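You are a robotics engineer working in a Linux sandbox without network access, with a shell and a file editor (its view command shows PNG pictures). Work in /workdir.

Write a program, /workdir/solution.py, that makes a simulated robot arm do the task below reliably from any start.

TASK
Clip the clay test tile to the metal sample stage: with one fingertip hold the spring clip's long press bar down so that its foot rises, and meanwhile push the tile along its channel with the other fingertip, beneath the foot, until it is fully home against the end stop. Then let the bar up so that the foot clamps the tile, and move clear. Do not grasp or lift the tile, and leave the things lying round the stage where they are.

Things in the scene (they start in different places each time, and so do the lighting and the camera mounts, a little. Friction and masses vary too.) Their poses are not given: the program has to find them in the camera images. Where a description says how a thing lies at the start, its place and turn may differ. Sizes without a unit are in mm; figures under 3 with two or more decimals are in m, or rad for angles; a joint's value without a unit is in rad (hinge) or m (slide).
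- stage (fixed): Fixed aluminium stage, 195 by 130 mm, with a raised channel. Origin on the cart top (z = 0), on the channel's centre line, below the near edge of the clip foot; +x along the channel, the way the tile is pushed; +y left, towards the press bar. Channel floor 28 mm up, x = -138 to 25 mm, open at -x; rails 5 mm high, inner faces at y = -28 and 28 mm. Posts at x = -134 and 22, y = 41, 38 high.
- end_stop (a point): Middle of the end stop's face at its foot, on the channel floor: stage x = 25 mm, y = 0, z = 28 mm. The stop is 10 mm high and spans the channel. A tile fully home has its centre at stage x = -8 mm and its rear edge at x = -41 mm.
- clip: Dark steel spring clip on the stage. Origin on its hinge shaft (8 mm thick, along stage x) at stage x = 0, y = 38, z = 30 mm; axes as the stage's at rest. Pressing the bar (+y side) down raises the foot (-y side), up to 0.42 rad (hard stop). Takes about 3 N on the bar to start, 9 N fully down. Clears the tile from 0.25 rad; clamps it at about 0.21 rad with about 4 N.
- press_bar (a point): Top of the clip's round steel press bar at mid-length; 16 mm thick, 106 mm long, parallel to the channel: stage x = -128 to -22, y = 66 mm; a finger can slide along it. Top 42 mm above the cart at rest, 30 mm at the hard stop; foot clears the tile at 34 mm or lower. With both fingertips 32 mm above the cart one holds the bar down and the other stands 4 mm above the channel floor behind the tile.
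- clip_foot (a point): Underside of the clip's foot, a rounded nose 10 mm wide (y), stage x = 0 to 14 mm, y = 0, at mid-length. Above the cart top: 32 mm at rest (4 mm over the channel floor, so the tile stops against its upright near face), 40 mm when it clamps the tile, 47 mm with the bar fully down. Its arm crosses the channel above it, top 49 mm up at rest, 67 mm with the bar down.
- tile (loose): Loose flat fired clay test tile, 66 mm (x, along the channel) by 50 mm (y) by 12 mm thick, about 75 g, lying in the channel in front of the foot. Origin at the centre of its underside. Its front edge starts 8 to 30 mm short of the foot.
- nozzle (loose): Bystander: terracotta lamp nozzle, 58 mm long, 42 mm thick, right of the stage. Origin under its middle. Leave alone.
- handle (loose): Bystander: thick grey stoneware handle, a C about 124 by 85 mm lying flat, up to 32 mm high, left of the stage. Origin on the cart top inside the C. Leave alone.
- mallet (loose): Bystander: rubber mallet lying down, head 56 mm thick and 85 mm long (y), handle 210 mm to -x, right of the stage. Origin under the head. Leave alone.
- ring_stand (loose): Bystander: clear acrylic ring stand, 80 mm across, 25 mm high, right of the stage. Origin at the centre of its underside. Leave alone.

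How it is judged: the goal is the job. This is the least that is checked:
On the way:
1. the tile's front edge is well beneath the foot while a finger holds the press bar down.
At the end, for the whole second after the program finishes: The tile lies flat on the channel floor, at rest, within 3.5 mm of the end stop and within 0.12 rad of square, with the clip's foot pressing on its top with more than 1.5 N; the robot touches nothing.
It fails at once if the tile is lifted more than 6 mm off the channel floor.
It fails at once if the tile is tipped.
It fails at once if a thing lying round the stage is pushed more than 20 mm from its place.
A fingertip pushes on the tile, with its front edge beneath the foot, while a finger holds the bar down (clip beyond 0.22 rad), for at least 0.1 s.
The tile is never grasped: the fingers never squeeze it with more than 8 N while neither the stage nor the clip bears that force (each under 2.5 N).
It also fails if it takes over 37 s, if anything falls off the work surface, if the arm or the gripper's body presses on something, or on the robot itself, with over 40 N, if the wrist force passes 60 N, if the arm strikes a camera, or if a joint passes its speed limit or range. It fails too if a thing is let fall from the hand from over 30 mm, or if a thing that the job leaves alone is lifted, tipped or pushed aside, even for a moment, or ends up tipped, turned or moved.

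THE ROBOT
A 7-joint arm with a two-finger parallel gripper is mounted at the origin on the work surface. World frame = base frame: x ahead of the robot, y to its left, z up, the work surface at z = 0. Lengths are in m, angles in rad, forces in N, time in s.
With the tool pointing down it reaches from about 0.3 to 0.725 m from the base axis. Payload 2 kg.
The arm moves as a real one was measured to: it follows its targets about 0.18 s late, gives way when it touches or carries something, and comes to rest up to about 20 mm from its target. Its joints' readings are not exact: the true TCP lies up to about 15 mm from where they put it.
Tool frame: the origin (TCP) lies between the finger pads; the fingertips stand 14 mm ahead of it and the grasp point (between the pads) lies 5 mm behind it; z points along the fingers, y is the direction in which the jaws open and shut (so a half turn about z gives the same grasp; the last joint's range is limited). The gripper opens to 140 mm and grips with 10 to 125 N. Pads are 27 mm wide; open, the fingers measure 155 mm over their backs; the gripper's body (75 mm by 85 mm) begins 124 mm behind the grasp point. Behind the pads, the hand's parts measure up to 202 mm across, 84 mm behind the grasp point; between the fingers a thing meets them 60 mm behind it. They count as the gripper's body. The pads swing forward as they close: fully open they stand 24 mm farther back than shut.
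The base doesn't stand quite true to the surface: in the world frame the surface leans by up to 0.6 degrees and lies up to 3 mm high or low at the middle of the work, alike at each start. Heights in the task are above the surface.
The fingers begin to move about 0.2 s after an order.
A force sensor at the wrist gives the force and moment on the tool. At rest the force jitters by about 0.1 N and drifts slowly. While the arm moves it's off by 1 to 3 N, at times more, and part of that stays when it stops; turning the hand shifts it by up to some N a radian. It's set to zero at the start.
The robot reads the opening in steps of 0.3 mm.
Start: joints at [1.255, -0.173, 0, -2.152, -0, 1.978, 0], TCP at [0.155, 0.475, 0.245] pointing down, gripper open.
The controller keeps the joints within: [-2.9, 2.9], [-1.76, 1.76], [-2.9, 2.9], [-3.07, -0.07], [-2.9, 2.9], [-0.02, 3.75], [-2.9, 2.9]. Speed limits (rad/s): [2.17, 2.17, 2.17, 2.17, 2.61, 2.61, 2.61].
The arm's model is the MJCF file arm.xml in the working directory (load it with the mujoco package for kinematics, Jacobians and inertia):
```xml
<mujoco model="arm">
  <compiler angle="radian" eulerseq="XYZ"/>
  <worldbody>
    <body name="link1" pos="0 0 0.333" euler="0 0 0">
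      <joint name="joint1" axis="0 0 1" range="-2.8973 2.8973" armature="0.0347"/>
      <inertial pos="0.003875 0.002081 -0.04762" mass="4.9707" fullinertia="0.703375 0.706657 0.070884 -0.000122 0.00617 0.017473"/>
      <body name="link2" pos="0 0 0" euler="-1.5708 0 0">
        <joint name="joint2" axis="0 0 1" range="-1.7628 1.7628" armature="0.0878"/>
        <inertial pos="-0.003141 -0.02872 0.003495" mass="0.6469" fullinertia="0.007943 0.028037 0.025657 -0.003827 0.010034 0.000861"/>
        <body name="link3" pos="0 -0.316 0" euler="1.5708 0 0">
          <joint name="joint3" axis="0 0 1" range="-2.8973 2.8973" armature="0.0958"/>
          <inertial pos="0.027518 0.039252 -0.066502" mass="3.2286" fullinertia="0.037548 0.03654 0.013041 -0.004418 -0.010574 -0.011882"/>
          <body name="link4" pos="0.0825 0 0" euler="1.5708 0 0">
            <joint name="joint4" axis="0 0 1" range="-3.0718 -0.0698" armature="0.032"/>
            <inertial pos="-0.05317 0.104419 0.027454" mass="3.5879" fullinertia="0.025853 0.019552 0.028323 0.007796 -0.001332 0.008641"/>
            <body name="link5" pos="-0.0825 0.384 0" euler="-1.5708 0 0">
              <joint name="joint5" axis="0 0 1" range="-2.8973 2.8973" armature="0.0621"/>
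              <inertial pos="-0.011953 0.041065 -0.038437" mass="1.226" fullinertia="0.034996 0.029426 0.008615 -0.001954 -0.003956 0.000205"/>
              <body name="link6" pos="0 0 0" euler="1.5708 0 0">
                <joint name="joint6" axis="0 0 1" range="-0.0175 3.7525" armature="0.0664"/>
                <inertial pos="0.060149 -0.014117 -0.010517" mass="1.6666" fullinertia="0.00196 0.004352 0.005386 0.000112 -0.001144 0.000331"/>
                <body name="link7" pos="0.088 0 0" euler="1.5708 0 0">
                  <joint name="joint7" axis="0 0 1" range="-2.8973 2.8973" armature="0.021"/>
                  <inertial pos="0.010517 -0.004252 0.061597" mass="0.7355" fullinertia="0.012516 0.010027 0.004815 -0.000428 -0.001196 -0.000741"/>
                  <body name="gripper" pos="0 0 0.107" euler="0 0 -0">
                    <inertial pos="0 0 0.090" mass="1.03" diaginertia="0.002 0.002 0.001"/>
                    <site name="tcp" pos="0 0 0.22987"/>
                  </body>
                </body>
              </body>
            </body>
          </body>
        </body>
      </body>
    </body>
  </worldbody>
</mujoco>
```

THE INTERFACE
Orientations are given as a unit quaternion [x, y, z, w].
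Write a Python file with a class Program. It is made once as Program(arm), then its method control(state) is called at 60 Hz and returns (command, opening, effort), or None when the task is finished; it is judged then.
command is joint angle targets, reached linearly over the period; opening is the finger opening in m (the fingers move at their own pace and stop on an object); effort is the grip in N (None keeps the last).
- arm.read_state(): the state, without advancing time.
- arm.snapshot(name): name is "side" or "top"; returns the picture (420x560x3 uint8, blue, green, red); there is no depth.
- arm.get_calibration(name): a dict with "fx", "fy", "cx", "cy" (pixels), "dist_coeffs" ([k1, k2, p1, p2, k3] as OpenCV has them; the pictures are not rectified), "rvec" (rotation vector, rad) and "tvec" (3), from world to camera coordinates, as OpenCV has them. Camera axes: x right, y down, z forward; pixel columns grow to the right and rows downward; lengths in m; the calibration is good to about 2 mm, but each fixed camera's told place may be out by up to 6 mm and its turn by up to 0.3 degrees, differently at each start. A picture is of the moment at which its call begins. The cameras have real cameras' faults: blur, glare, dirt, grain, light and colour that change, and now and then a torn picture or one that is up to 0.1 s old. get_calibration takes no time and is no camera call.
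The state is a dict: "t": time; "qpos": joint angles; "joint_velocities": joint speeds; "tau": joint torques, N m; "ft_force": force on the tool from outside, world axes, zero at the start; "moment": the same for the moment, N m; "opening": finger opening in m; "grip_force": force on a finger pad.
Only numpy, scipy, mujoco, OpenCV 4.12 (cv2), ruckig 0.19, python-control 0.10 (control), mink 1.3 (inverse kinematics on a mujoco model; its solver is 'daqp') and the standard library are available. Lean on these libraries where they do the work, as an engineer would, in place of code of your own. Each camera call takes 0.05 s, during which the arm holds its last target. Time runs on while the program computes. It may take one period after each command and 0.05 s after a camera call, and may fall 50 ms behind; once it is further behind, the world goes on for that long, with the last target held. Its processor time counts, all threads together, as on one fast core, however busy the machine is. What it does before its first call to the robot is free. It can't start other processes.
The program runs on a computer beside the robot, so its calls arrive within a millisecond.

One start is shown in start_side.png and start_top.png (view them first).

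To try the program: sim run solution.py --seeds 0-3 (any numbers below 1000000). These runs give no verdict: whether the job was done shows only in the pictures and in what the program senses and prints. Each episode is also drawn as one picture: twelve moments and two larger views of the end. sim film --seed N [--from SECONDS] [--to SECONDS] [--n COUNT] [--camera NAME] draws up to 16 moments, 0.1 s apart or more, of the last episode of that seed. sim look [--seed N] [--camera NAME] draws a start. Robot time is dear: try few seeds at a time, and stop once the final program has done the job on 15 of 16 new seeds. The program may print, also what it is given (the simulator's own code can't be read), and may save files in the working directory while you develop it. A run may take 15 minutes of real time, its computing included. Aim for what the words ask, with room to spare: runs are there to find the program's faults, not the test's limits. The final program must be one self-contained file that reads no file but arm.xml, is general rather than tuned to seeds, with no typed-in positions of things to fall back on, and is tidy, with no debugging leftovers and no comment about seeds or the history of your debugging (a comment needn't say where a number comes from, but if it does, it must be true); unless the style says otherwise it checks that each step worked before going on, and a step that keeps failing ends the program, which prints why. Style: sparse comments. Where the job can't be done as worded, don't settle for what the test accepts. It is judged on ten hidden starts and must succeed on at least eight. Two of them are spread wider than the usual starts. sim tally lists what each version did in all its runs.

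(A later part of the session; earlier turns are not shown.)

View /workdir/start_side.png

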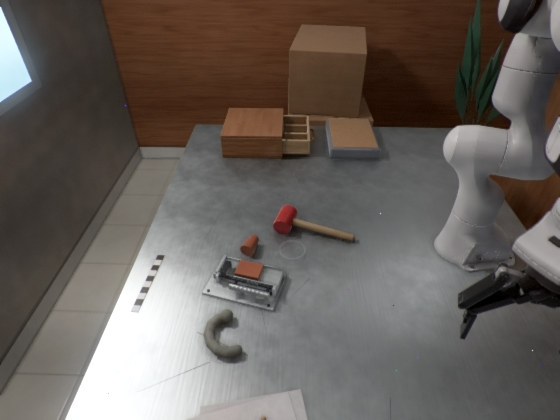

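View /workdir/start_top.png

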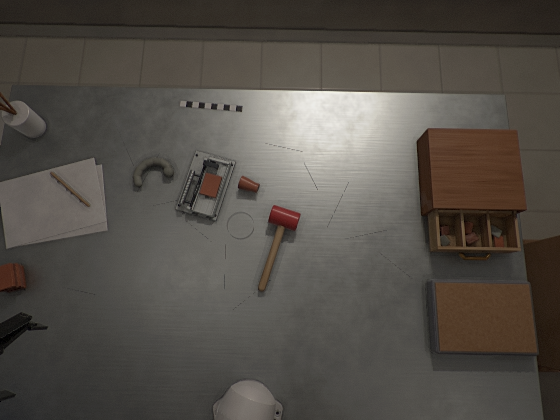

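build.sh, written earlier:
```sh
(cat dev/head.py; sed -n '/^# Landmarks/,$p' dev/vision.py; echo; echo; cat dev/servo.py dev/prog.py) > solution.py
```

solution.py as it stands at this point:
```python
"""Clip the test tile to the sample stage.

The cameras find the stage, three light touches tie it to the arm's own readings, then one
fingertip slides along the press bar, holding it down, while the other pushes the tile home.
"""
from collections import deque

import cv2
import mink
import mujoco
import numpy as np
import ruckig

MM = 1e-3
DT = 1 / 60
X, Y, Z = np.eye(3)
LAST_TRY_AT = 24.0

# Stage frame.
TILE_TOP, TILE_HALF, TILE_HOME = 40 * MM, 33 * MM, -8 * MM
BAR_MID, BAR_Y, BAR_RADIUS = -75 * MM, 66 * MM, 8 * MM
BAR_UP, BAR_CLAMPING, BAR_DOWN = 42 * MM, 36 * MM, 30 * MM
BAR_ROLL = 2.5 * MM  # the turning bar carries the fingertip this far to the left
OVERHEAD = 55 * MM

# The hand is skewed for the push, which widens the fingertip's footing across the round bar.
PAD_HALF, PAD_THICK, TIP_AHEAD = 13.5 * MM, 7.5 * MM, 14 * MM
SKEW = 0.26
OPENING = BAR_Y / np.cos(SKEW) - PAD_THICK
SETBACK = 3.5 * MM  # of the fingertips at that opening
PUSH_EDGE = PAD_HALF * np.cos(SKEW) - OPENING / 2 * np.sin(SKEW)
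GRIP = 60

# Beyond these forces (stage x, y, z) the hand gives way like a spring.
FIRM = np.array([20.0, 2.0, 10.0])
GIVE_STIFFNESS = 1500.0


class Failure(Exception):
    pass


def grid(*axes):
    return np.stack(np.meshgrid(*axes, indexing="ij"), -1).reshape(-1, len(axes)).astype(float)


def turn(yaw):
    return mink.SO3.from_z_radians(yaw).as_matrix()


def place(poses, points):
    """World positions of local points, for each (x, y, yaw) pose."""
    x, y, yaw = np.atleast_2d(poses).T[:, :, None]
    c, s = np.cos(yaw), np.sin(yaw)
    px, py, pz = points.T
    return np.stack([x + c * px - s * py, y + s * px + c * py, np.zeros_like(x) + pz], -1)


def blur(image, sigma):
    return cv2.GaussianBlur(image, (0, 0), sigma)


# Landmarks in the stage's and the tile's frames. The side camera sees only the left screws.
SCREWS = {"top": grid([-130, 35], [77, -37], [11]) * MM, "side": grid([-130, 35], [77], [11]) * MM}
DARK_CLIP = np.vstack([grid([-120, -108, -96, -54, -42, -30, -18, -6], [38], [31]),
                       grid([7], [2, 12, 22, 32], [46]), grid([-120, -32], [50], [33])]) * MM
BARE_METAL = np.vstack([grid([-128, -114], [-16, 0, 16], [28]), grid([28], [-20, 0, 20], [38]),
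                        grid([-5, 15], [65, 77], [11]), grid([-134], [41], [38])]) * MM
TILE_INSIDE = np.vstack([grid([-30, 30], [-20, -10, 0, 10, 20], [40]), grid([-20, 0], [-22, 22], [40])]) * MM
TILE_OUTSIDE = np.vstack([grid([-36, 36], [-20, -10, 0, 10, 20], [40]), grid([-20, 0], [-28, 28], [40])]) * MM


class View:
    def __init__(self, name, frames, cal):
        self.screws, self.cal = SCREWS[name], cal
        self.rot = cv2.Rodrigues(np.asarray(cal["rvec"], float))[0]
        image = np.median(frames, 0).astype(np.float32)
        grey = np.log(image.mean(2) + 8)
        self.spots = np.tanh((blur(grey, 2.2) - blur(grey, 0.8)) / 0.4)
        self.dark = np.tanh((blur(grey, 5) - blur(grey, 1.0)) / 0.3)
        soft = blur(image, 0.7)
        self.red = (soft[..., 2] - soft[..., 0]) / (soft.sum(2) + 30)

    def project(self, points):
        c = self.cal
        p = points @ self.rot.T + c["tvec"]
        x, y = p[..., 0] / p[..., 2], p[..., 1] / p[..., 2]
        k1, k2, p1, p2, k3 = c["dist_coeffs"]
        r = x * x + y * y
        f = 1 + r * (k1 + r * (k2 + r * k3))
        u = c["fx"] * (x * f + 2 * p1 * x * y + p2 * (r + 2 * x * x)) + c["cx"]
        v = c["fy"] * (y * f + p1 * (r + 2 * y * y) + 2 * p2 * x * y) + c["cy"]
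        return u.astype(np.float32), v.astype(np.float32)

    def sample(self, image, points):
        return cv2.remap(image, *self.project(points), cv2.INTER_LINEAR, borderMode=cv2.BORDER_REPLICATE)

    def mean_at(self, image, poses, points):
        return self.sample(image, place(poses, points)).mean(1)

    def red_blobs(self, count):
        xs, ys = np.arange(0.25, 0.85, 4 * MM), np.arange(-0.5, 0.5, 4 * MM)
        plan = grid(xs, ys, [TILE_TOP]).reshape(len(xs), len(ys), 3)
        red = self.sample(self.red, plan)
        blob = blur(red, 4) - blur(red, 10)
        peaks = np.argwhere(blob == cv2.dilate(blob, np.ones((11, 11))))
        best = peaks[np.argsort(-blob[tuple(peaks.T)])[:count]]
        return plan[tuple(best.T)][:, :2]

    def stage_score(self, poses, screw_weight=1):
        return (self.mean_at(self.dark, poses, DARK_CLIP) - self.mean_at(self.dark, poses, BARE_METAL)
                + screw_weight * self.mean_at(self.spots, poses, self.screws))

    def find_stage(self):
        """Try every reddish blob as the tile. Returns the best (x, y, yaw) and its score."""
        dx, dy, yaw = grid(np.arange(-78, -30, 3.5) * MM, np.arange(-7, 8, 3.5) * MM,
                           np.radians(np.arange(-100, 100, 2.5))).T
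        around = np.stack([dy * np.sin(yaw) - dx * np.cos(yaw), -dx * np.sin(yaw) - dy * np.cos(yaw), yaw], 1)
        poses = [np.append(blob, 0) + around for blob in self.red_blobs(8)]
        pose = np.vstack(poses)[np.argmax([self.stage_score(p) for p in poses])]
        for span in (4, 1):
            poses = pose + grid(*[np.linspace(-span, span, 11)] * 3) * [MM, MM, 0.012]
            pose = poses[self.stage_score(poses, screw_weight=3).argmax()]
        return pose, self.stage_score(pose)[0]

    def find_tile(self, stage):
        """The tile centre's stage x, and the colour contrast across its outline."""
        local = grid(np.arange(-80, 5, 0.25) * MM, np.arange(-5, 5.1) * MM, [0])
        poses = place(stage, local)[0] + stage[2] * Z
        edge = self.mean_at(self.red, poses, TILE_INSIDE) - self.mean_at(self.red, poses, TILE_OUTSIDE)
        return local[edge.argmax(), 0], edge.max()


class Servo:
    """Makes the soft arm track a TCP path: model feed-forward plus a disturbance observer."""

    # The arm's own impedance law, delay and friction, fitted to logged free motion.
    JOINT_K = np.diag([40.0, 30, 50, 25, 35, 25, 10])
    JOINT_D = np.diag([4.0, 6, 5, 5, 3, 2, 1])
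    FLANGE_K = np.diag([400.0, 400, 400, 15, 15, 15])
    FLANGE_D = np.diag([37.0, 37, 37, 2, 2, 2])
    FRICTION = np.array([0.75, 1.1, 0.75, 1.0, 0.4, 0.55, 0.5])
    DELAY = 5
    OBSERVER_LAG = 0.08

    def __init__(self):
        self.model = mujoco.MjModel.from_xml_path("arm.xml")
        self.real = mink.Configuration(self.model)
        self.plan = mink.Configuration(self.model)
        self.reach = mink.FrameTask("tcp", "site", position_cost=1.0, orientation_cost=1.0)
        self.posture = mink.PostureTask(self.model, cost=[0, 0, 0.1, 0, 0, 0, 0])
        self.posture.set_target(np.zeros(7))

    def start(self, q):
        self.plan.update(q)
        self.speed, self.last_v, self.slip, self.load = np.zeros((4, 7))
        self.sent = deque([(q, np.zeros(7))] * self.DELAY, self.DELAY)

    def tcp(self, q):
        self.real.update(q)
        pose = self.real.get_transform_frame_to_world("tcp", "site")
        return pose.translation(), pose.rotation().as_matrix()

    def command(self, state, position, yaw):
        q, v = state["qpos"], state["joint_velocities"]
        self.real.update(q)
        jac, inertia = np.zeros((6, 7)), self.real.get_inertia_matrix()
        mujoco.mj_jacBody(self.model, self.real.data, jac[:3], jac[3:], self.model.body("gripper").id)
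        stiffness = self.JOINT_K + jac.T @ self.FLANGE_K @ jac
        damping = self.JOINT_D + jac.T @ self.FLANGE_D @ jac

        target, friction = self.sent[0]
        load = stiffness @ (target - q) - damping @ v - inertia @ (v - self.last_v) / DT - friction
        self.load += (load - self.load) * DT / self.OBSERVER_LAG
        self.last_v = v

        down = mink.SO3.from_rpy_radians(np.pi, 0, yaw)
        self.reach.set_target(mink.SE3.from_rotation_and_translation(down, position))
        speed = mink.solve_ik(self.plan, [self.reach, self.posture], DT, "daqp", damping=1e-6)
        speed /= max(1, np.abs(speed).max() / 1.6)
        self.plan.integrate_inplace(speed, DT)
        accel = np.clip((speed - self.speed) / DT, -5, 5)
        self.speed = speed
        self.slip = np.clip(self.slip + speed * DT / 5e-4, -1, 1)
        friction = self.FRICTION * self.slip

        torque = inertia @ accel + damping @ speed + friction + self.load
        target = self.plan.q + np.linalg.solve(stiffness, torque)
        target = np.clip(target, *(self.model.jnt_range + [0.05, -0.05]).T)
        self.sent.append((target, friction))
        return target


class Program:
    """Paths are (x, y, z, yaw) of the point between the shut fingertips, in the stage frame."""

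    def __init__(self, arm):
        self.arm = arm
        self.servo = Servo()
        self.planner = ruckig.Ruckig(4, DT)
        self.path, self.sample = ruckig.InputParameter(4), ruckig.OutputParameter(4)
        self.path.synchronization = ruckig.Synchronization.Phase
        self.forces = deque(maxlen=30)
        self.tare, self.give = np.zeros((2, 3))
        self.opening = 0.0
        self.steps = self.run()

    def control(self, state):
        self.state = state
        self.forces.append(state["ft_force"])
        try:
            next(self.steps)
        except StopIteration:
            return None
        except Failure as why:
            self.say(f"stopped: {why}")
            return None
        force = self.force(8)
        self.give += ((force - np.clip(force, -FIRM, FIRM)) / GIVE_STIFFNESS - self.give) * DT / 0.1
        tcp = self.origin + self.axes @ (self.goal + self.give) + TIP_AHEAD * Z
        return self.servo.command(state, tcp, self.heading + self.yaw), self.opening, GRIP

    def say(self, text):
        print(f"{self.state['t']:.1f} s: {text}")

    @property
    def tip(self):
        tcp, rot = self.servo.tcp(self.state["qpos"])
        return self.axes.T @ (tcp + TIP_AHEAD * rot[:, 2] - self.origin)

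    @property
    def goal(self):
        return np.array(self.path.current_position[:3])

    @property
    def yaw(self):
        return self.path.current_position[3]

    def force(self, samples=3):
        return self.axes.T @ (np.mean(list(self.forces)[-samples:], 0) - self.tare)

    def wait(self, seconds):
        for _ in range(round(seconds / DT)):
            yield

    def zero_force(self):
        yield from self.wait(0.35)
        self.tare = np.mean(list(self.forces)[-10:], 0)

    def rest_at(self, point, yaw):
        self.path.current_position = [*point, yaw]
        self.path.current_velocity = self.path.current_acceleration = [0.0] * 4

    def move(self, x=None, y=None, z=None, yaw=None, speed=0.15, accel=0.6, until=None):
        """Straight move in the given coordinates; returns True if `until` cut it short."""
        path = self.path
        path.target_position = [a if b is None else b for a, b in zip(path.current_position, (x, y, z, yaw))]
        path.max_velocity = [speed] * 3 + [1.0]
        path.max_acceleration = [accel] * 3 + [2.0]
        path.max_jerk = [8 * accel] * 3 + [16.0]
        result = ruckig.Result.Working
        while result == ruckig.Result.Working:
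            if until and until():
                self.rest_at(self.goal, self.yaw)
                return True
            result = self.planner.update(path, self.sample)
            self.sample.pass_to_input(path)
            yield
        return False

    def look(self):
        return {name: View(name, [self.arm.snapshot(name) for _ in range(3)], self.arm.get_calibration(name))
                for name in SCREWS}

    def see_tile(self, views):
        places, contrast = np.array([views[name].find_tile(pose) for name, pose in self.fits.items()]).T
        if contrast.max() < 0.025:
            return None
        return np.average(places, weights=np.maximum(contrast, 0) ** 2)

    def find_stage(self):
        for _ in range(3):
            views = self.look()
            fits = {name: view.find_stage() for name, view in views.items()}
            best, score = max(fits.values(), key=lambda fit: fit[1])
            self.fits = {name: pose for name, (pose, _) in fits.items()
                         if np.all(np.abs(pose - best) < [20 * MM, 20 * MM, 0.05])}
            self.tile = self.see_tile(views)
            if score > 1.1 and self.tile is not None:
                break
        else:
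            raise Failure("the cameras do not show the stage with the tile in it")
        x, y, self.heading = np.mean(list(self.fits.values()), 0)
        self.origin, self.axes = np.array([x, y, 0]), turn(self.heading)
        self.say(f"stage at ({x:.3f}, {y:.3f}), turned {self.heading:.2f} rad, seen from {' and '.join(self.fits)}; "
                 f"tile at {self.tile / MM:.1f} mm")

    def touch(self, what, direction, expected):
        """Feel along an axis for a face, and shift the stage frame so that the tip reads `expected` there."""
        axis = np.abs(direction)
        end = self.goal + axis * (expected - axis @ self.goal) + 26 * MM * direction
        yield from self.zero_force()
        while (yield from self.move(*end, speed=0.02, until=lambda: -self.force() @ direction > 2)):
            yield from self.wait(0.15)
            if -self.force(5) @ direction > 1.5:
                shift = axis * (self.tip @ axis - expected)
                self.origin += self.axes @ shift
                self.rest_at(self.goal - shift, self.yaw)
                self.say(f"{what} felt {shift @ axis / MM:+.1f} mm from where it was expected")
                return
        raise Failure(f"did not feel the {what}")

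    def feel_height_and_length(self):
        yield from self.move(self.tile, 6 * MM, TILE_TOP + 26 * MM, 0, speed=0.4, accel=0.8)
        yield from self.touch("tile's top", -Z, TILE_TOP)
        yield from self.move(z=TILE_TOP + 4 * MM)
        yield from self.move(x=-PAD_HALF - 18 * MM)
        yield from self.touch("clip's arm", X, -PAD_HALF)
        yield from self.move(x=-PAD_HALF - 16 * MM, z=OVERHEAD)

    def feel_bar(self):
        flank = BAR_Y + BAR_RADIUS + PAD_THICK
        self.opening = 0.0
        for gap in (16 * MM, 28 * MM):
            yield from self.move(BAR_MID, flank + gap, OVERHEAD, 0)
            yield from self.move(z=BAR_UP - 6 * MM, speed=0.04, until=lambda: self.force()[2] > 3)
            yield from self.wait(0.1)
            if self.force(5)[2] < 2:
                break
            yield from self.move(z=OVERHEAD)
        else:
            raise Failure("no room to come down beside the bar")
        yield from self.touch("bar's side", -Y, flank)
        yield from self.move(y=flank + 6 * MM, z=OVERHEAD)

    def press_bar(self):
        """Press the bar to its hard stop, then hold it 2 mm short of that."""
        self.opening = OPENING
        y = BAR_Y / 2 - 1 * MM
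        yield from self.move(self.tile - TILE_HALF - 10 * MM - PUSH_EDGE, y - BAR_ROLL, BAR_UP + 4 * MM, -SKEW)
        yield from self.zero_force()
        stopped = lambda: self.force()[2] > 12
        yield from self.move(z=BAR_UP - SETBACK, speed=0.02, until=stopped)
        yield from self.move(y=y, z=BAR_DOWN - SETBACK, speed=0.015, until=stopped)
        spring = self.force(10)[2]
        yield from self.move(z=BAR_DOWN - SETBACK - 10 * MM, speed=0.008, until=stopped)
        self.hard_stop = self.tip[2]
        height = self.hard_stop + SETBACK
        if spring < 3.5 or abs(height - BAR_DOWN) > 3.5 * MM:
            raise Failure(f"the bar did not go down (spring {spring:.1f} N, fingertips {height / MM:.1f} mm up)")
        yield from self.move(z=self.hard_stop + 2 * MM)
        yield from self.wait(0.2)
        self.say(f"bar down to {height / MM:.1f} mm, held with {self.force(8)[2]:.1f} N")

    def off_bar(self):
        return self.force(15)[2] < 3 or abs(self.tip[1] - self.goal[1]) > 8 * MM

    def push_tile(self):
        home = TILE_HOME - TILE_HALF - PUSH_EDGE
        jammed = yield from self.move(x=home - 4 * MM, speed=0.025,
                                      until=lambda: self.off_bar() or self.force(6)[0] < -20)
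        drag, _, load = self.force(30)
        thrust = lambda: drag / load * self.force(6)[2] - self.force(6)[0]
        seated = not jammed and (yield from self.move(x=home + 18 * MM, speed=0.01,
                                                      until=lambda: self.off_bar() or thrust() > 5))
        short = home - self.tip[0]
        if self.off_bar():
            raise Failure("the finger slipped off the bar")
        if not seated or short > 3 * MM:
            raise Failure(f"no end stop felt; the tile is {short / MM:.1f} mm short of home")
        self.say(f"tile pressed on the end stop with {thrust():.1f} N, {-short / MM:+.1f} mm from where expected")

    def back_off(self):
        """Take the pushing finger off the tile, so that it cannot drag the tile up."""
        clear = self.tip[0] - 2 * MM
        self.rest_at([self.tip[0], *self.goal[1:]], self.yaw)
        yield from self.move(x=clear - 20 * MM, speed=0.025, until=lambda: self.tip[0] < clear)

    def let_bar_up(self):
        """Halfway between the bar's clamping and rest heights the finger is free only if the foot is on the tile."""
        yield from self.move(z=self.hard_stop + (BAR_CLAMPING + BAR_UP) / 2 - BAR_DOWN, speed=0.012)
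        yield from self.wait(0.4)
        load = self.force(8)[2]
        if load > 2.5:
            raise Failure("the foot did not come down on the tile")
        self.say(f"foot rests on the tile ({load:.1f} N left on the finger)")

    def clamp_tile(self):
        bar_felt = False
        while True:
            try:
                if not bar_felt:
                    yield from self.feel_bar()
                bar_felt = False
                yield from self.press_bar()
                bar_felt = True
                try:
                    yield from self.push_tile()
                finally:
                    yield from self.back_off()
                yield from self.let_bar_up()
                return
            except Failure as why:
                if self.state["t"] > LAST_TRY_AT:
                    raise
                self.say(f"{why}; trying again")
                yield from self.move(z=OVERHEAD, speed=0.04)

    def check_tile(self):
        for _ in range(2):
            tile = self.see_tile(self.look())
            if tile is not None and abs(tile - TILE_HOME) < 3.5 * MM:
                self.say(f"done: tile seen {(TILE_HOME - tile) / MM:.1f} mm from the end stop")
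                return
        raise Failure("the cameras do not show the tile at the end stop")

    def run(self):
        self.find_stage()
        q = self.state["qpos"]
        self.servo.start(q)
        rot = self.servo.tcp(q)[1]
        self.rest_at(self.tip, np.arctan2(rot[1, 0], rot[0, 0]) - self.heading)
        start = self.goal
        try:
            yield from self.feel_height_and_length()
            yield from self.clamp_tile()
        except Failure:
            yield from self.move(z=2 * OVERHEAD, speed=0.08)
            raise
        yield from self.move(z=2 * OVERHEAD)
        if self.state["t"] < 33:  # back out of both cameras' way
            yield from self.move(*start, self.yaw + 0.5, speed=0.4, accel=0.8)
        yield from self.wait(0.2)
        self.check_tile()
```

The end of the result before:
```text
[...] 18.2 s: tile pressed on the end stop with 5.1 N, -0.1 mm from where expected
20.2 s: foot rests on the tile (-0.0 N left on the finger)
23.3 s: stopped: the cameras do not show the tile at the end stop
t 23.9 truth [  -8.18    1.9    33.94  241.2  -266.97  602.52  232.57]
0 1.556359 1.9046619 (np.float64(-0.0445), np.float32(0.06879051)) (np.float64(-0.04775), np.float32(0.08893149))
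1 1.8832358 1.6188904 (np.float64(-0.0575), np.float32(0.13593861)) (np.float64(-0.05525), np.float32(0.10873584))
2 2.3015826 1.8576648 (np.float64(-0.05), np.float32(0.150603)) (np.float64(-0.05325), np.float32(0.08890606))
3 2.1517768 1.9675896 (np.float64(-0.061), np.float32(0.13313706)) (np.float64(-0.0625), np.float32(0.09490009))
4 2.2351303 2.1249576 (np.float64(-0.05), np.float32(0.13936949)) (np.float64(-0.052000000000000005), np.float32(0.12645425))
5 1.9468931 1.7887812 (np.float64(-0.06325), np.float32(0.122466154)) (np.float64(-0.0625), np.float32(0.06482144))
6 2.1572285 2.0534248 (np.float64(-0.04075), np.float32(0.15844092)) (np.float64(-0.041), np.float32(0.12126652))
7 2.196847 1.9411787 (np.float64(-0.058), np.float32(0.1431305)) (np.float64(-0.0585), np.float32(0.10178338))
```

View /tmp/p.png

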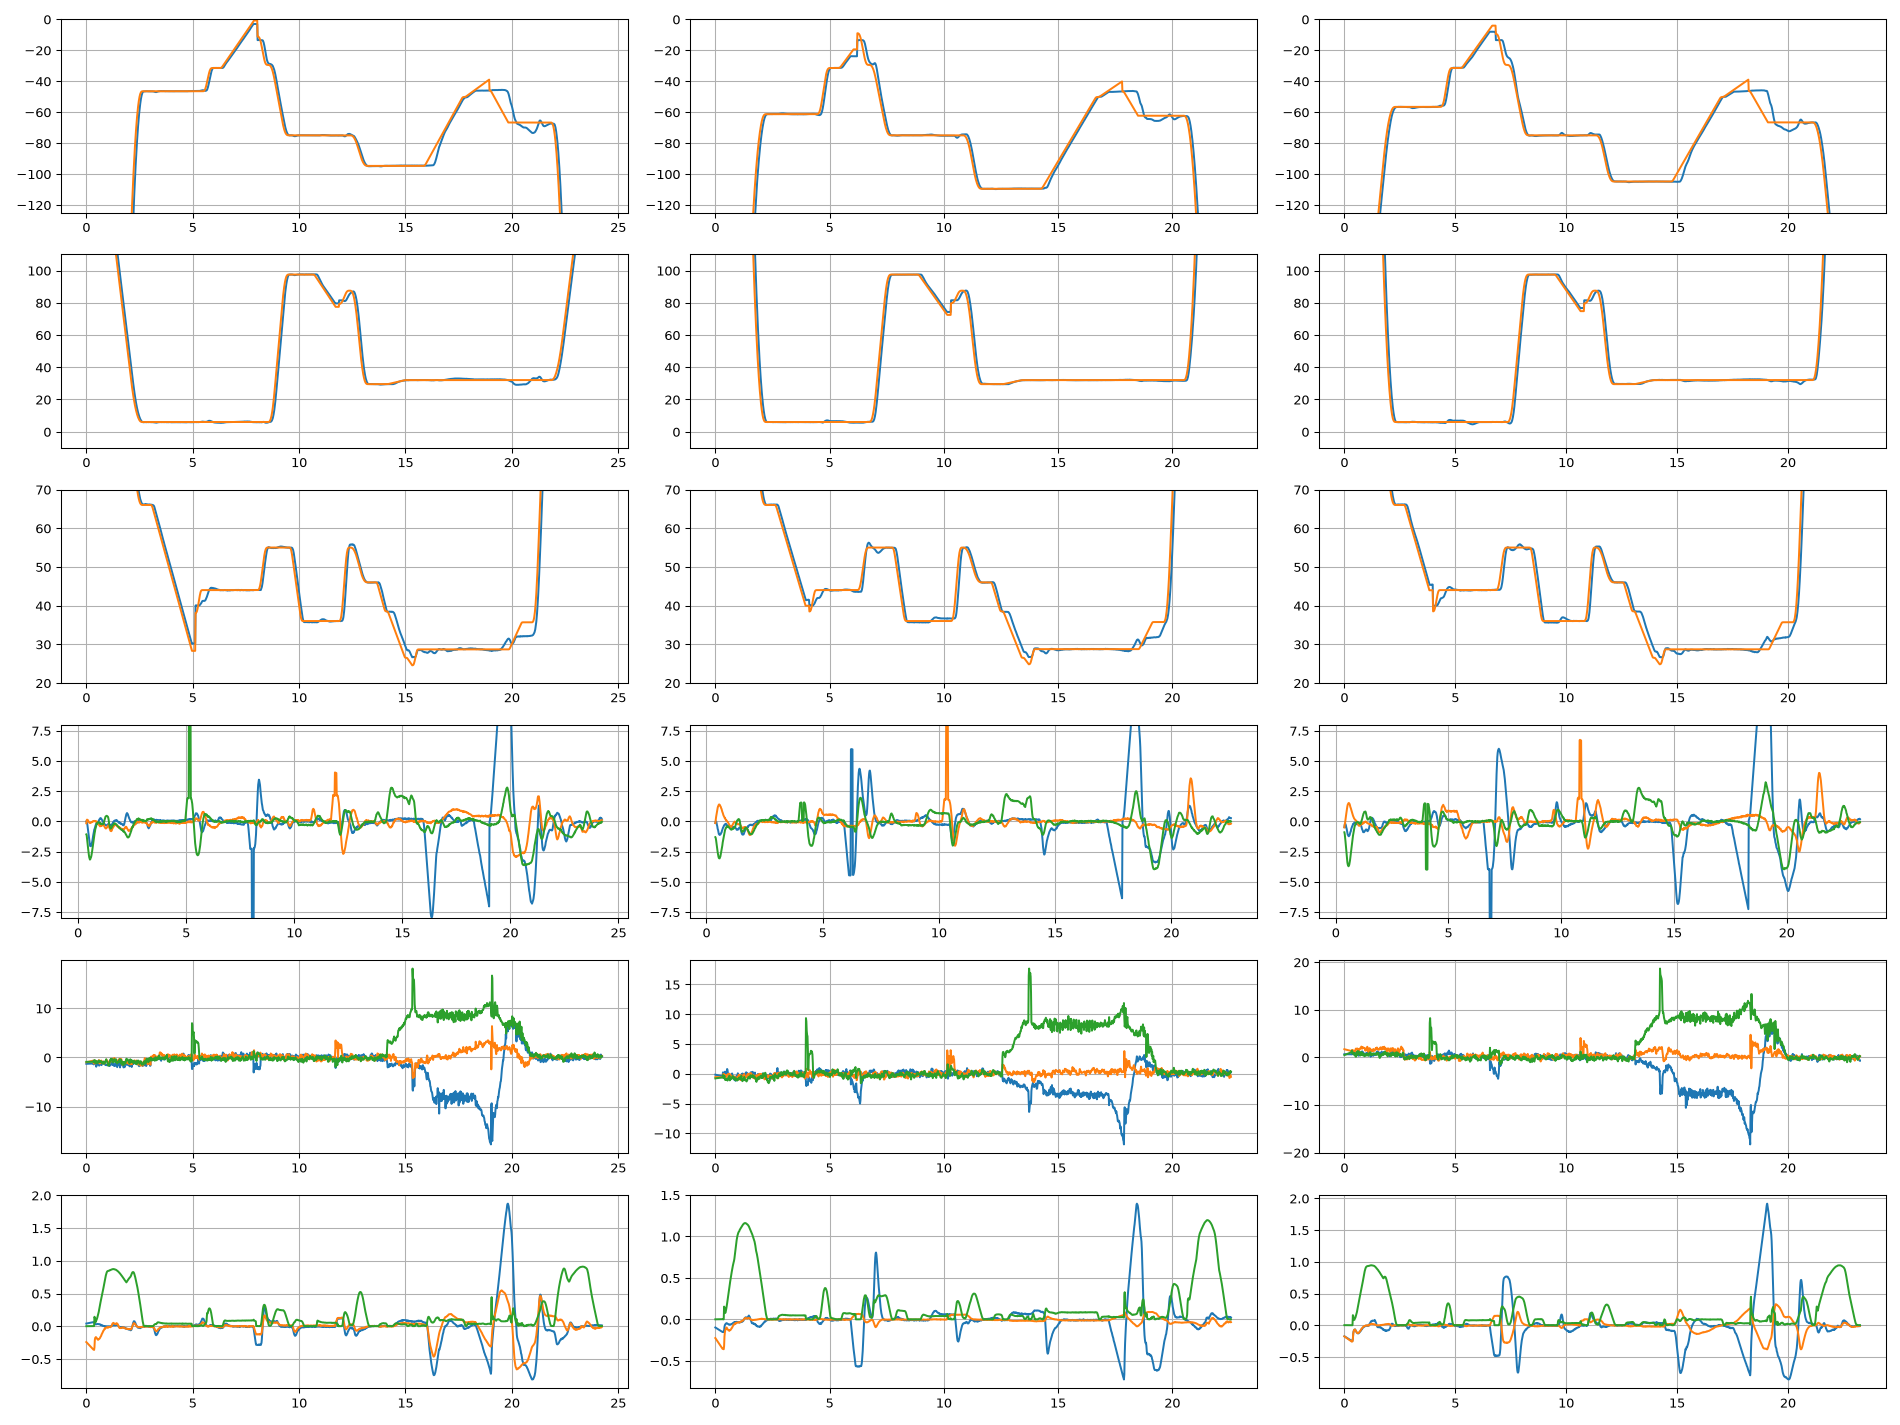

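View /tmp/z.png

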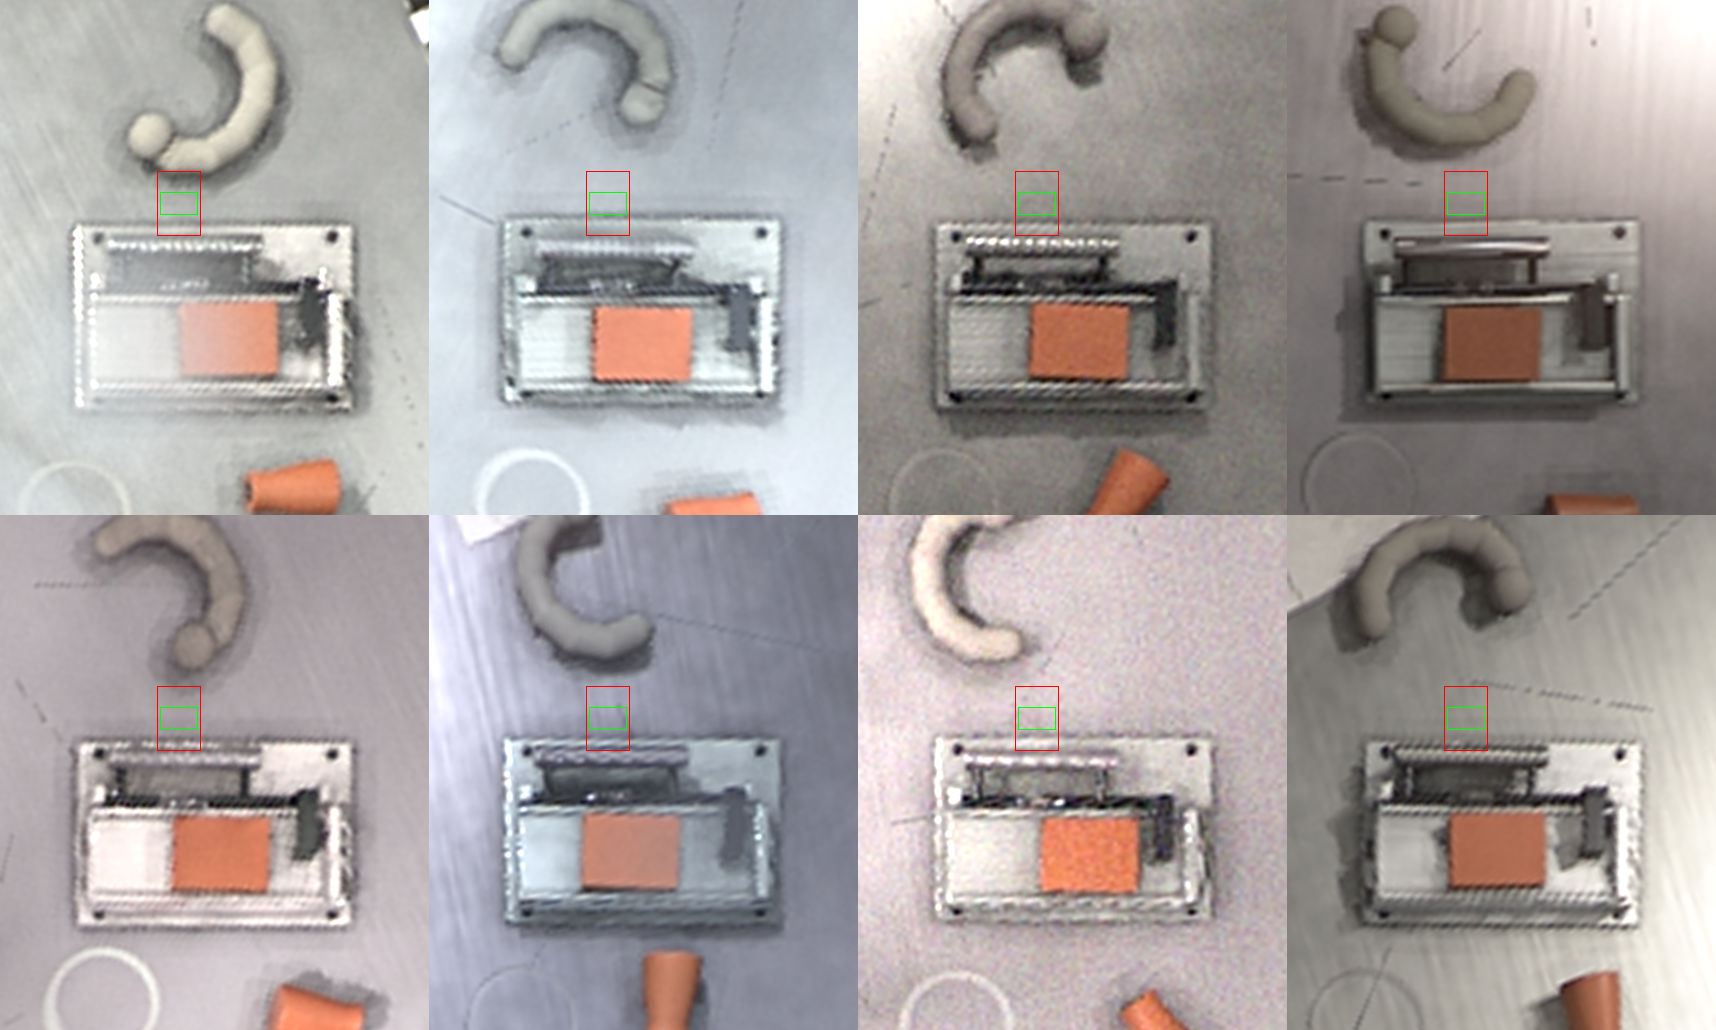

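```bash
cd /workdir; python - <<'E'
s=open('solution.py').read()
s=s.replace("""        self.rest_at([self.tip[0], *self.goal[1:]], self.yaw)
        yield from self.move(x=clear - 20 * MM, speed=0.025, until=lambda: self.tip[0] < clear)
""","""        yield from self.move(x=clear - 8 * MM, speed=0.04)
        yield from self.move(x=clear - 25 * MM, speed=0.008, until=lambda: self.tip[0] < clear)
""")
open('solution.py','w').write(s)
E
sh dev/build.sh
(cat solution.py; cat <<'E'


_B=Program
class Program(_B):
    def clamp_tile(self):
        yield from self.feel_bar()
        self.opening=OPENING
        for dy in (-11,-8,-4,0,4,8,11):
            yield from self.move(-105*MM,BAR_Y/2-1*MM+dy*MM,BAR_UP+1*MM,-SKEW)
            yield from self.zero_force()
            yield from self.move(z=30*MM,speed=.012,until=lambda:self.force()[2]>1.5)
            print(dy,'first contact',np.round(self.tip/MM+[0,0,3.5],1),self.force().round(1),self.state['opening'])
            yield from self.move(z=BAR_UP+1*MM)
    def check_tile(self): pass
E
) > dev/centre.py; sim run dev/centre.py --seeds 1; sim run dev/logged.py --seeds 5-7
```

```text
seed 1: ran (28.37 s, 0.17 s of it while the program computed)
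  peaks (forces smoothed over 0.04 s; joint_speed as a share of its limit): {'wrist_N': 4.7, 'joint_speed': 0.44}
  printed:
    0.0 s: stage at (0.639, 0.077), turned 0.45 rad, seen from top and side; tile at -56.6 mm
    4.1 s: tile's top felt +6.9 mm from where it was expected
    6.9 s: clip's arm felt +5.6 mm from where it was expected
    11.5 s: bar's side felt -12.9 mm from where it was expected
    -11 first contact [-104.8   21.    37.5] [-0.4 -0.1  1.5] 0.06076
    -8 first contact [-105.    23.7   39.7] [-0.3  0.7  1.7] 0.06076
    -4 first contact [-104.7   28.4   40.9] [-0.1  0.3  2. ] 0.06076
    0 first contact [-104.9   31.9   41.2] [-0.4  0.4  1.5] 0.06076
    4 first contact [-104.9   35.9   41.4] [-0.1  0.1  1.7] 0.06076
    8 first contact [-104.9   40.    41.5] [-0.2  0.1  1.8] 0.06076
    11 first contact [-104.6   43.3   40.7] [-0.6 -0.1  1.7] 0.06076
seed 1 drawn, picture: /workdir/pics/film_13_1.png
1 run
seed 5: ran (25.35 s, 0.22 s of it while the program computed)
  peaks (forces smoothed over 0.04 s; joint_speed as a share of its limit): {'wrist_N': 21.65, 'joint_speed': 0.41}
  printed:
    0.0 s: stage at (0.596, 0.177), turned -0.21 rad, seen from top and side; tile at -63.1 mm
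    4.2 s: tile's top felt +7.5 mm from where it was expected
    7.1 s: clip's arm felt +8.3 mm from where it was expected
    10.8 s: bar's side felt +0.6 mm from where it was expected
    14.8 s: bar down to 30.3 mm, held with 7.5 N
    18.6 s: tile pressed on the end stop with 5.1 N, +1.4 mm from where expected
    20.9 s: foot rests on the tile (1.8 N left on the finger)
    23.8 s: done: tile seen 1.5 mm from the end stop
    log 25109
seed 6: ran (24.42 s, 0.17 s of it while the program computed)
  peaks (forces smoothed over 0.04 s; joint_speed as a share of its limit): {'wrist_N': 22.33, 'joint_speed': 0.58}
  printed:
    0.0 s: stage at (0.538, 0.031), turned -0.13 rad, seen from top and side; tile at -40.8 mm
    4.1 s: tile's top felt +6.0 mm from where it was expected
    7.0 s: clip's arm felt +9.8 mm from where it was expected
    10.8 s: bar's side felt -1.7 mm from where it was expected
    14.8 s: bar down to 30.1 mm, held with 7.5 N
    17.8 s: tile pressed on the end stop with 5.1 N, +1.9 mm from where expected
    20.2 s: foot rests on the tile (0.9 N left on the finger)
    22.8 s: done: tile seen 0.8 mm from the end stop
    log 95457
seed 7: ran (25.22 s, 0.23 s of it while the program computed)
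  peaks (forces smoothed over 0.04 s; joint_speed as a share of its limit): {'wrist_N': 19.76, 'joint_speed': 0.38}
  printed:
    0.0 s: stage at (0.635, 0.210), turned -0.27 rad, seen from top and side; tile at -58.2 mm
    4.2 s: tile's top felt +8.2 mm from where it was expected
    7.2 s: clip's arm felt +9.6 mm from where it was expected
    11.1 s: bar's side felt -0.0 mm from where it was expected
    15.0 s: bar down to 30.3 mm, held with 7.8 N
    18.5 s: tile pressed on the end stop with 5.2 N, +1.0 mm from where expected
    20.7 s: foot rests on the tile (1.6 N left on the finger)
    23.6 s: done: tile seen 1.9 mm from the end stop
    log 109922
seed 5 drawn, picture: /workdir/pics/film_16_5.png
seed 6 drawn, picture: /workdir/pics/film_16_6.png
seed 7 drawn, picture: /workdir/pics/film_16_7.png
3 run
```

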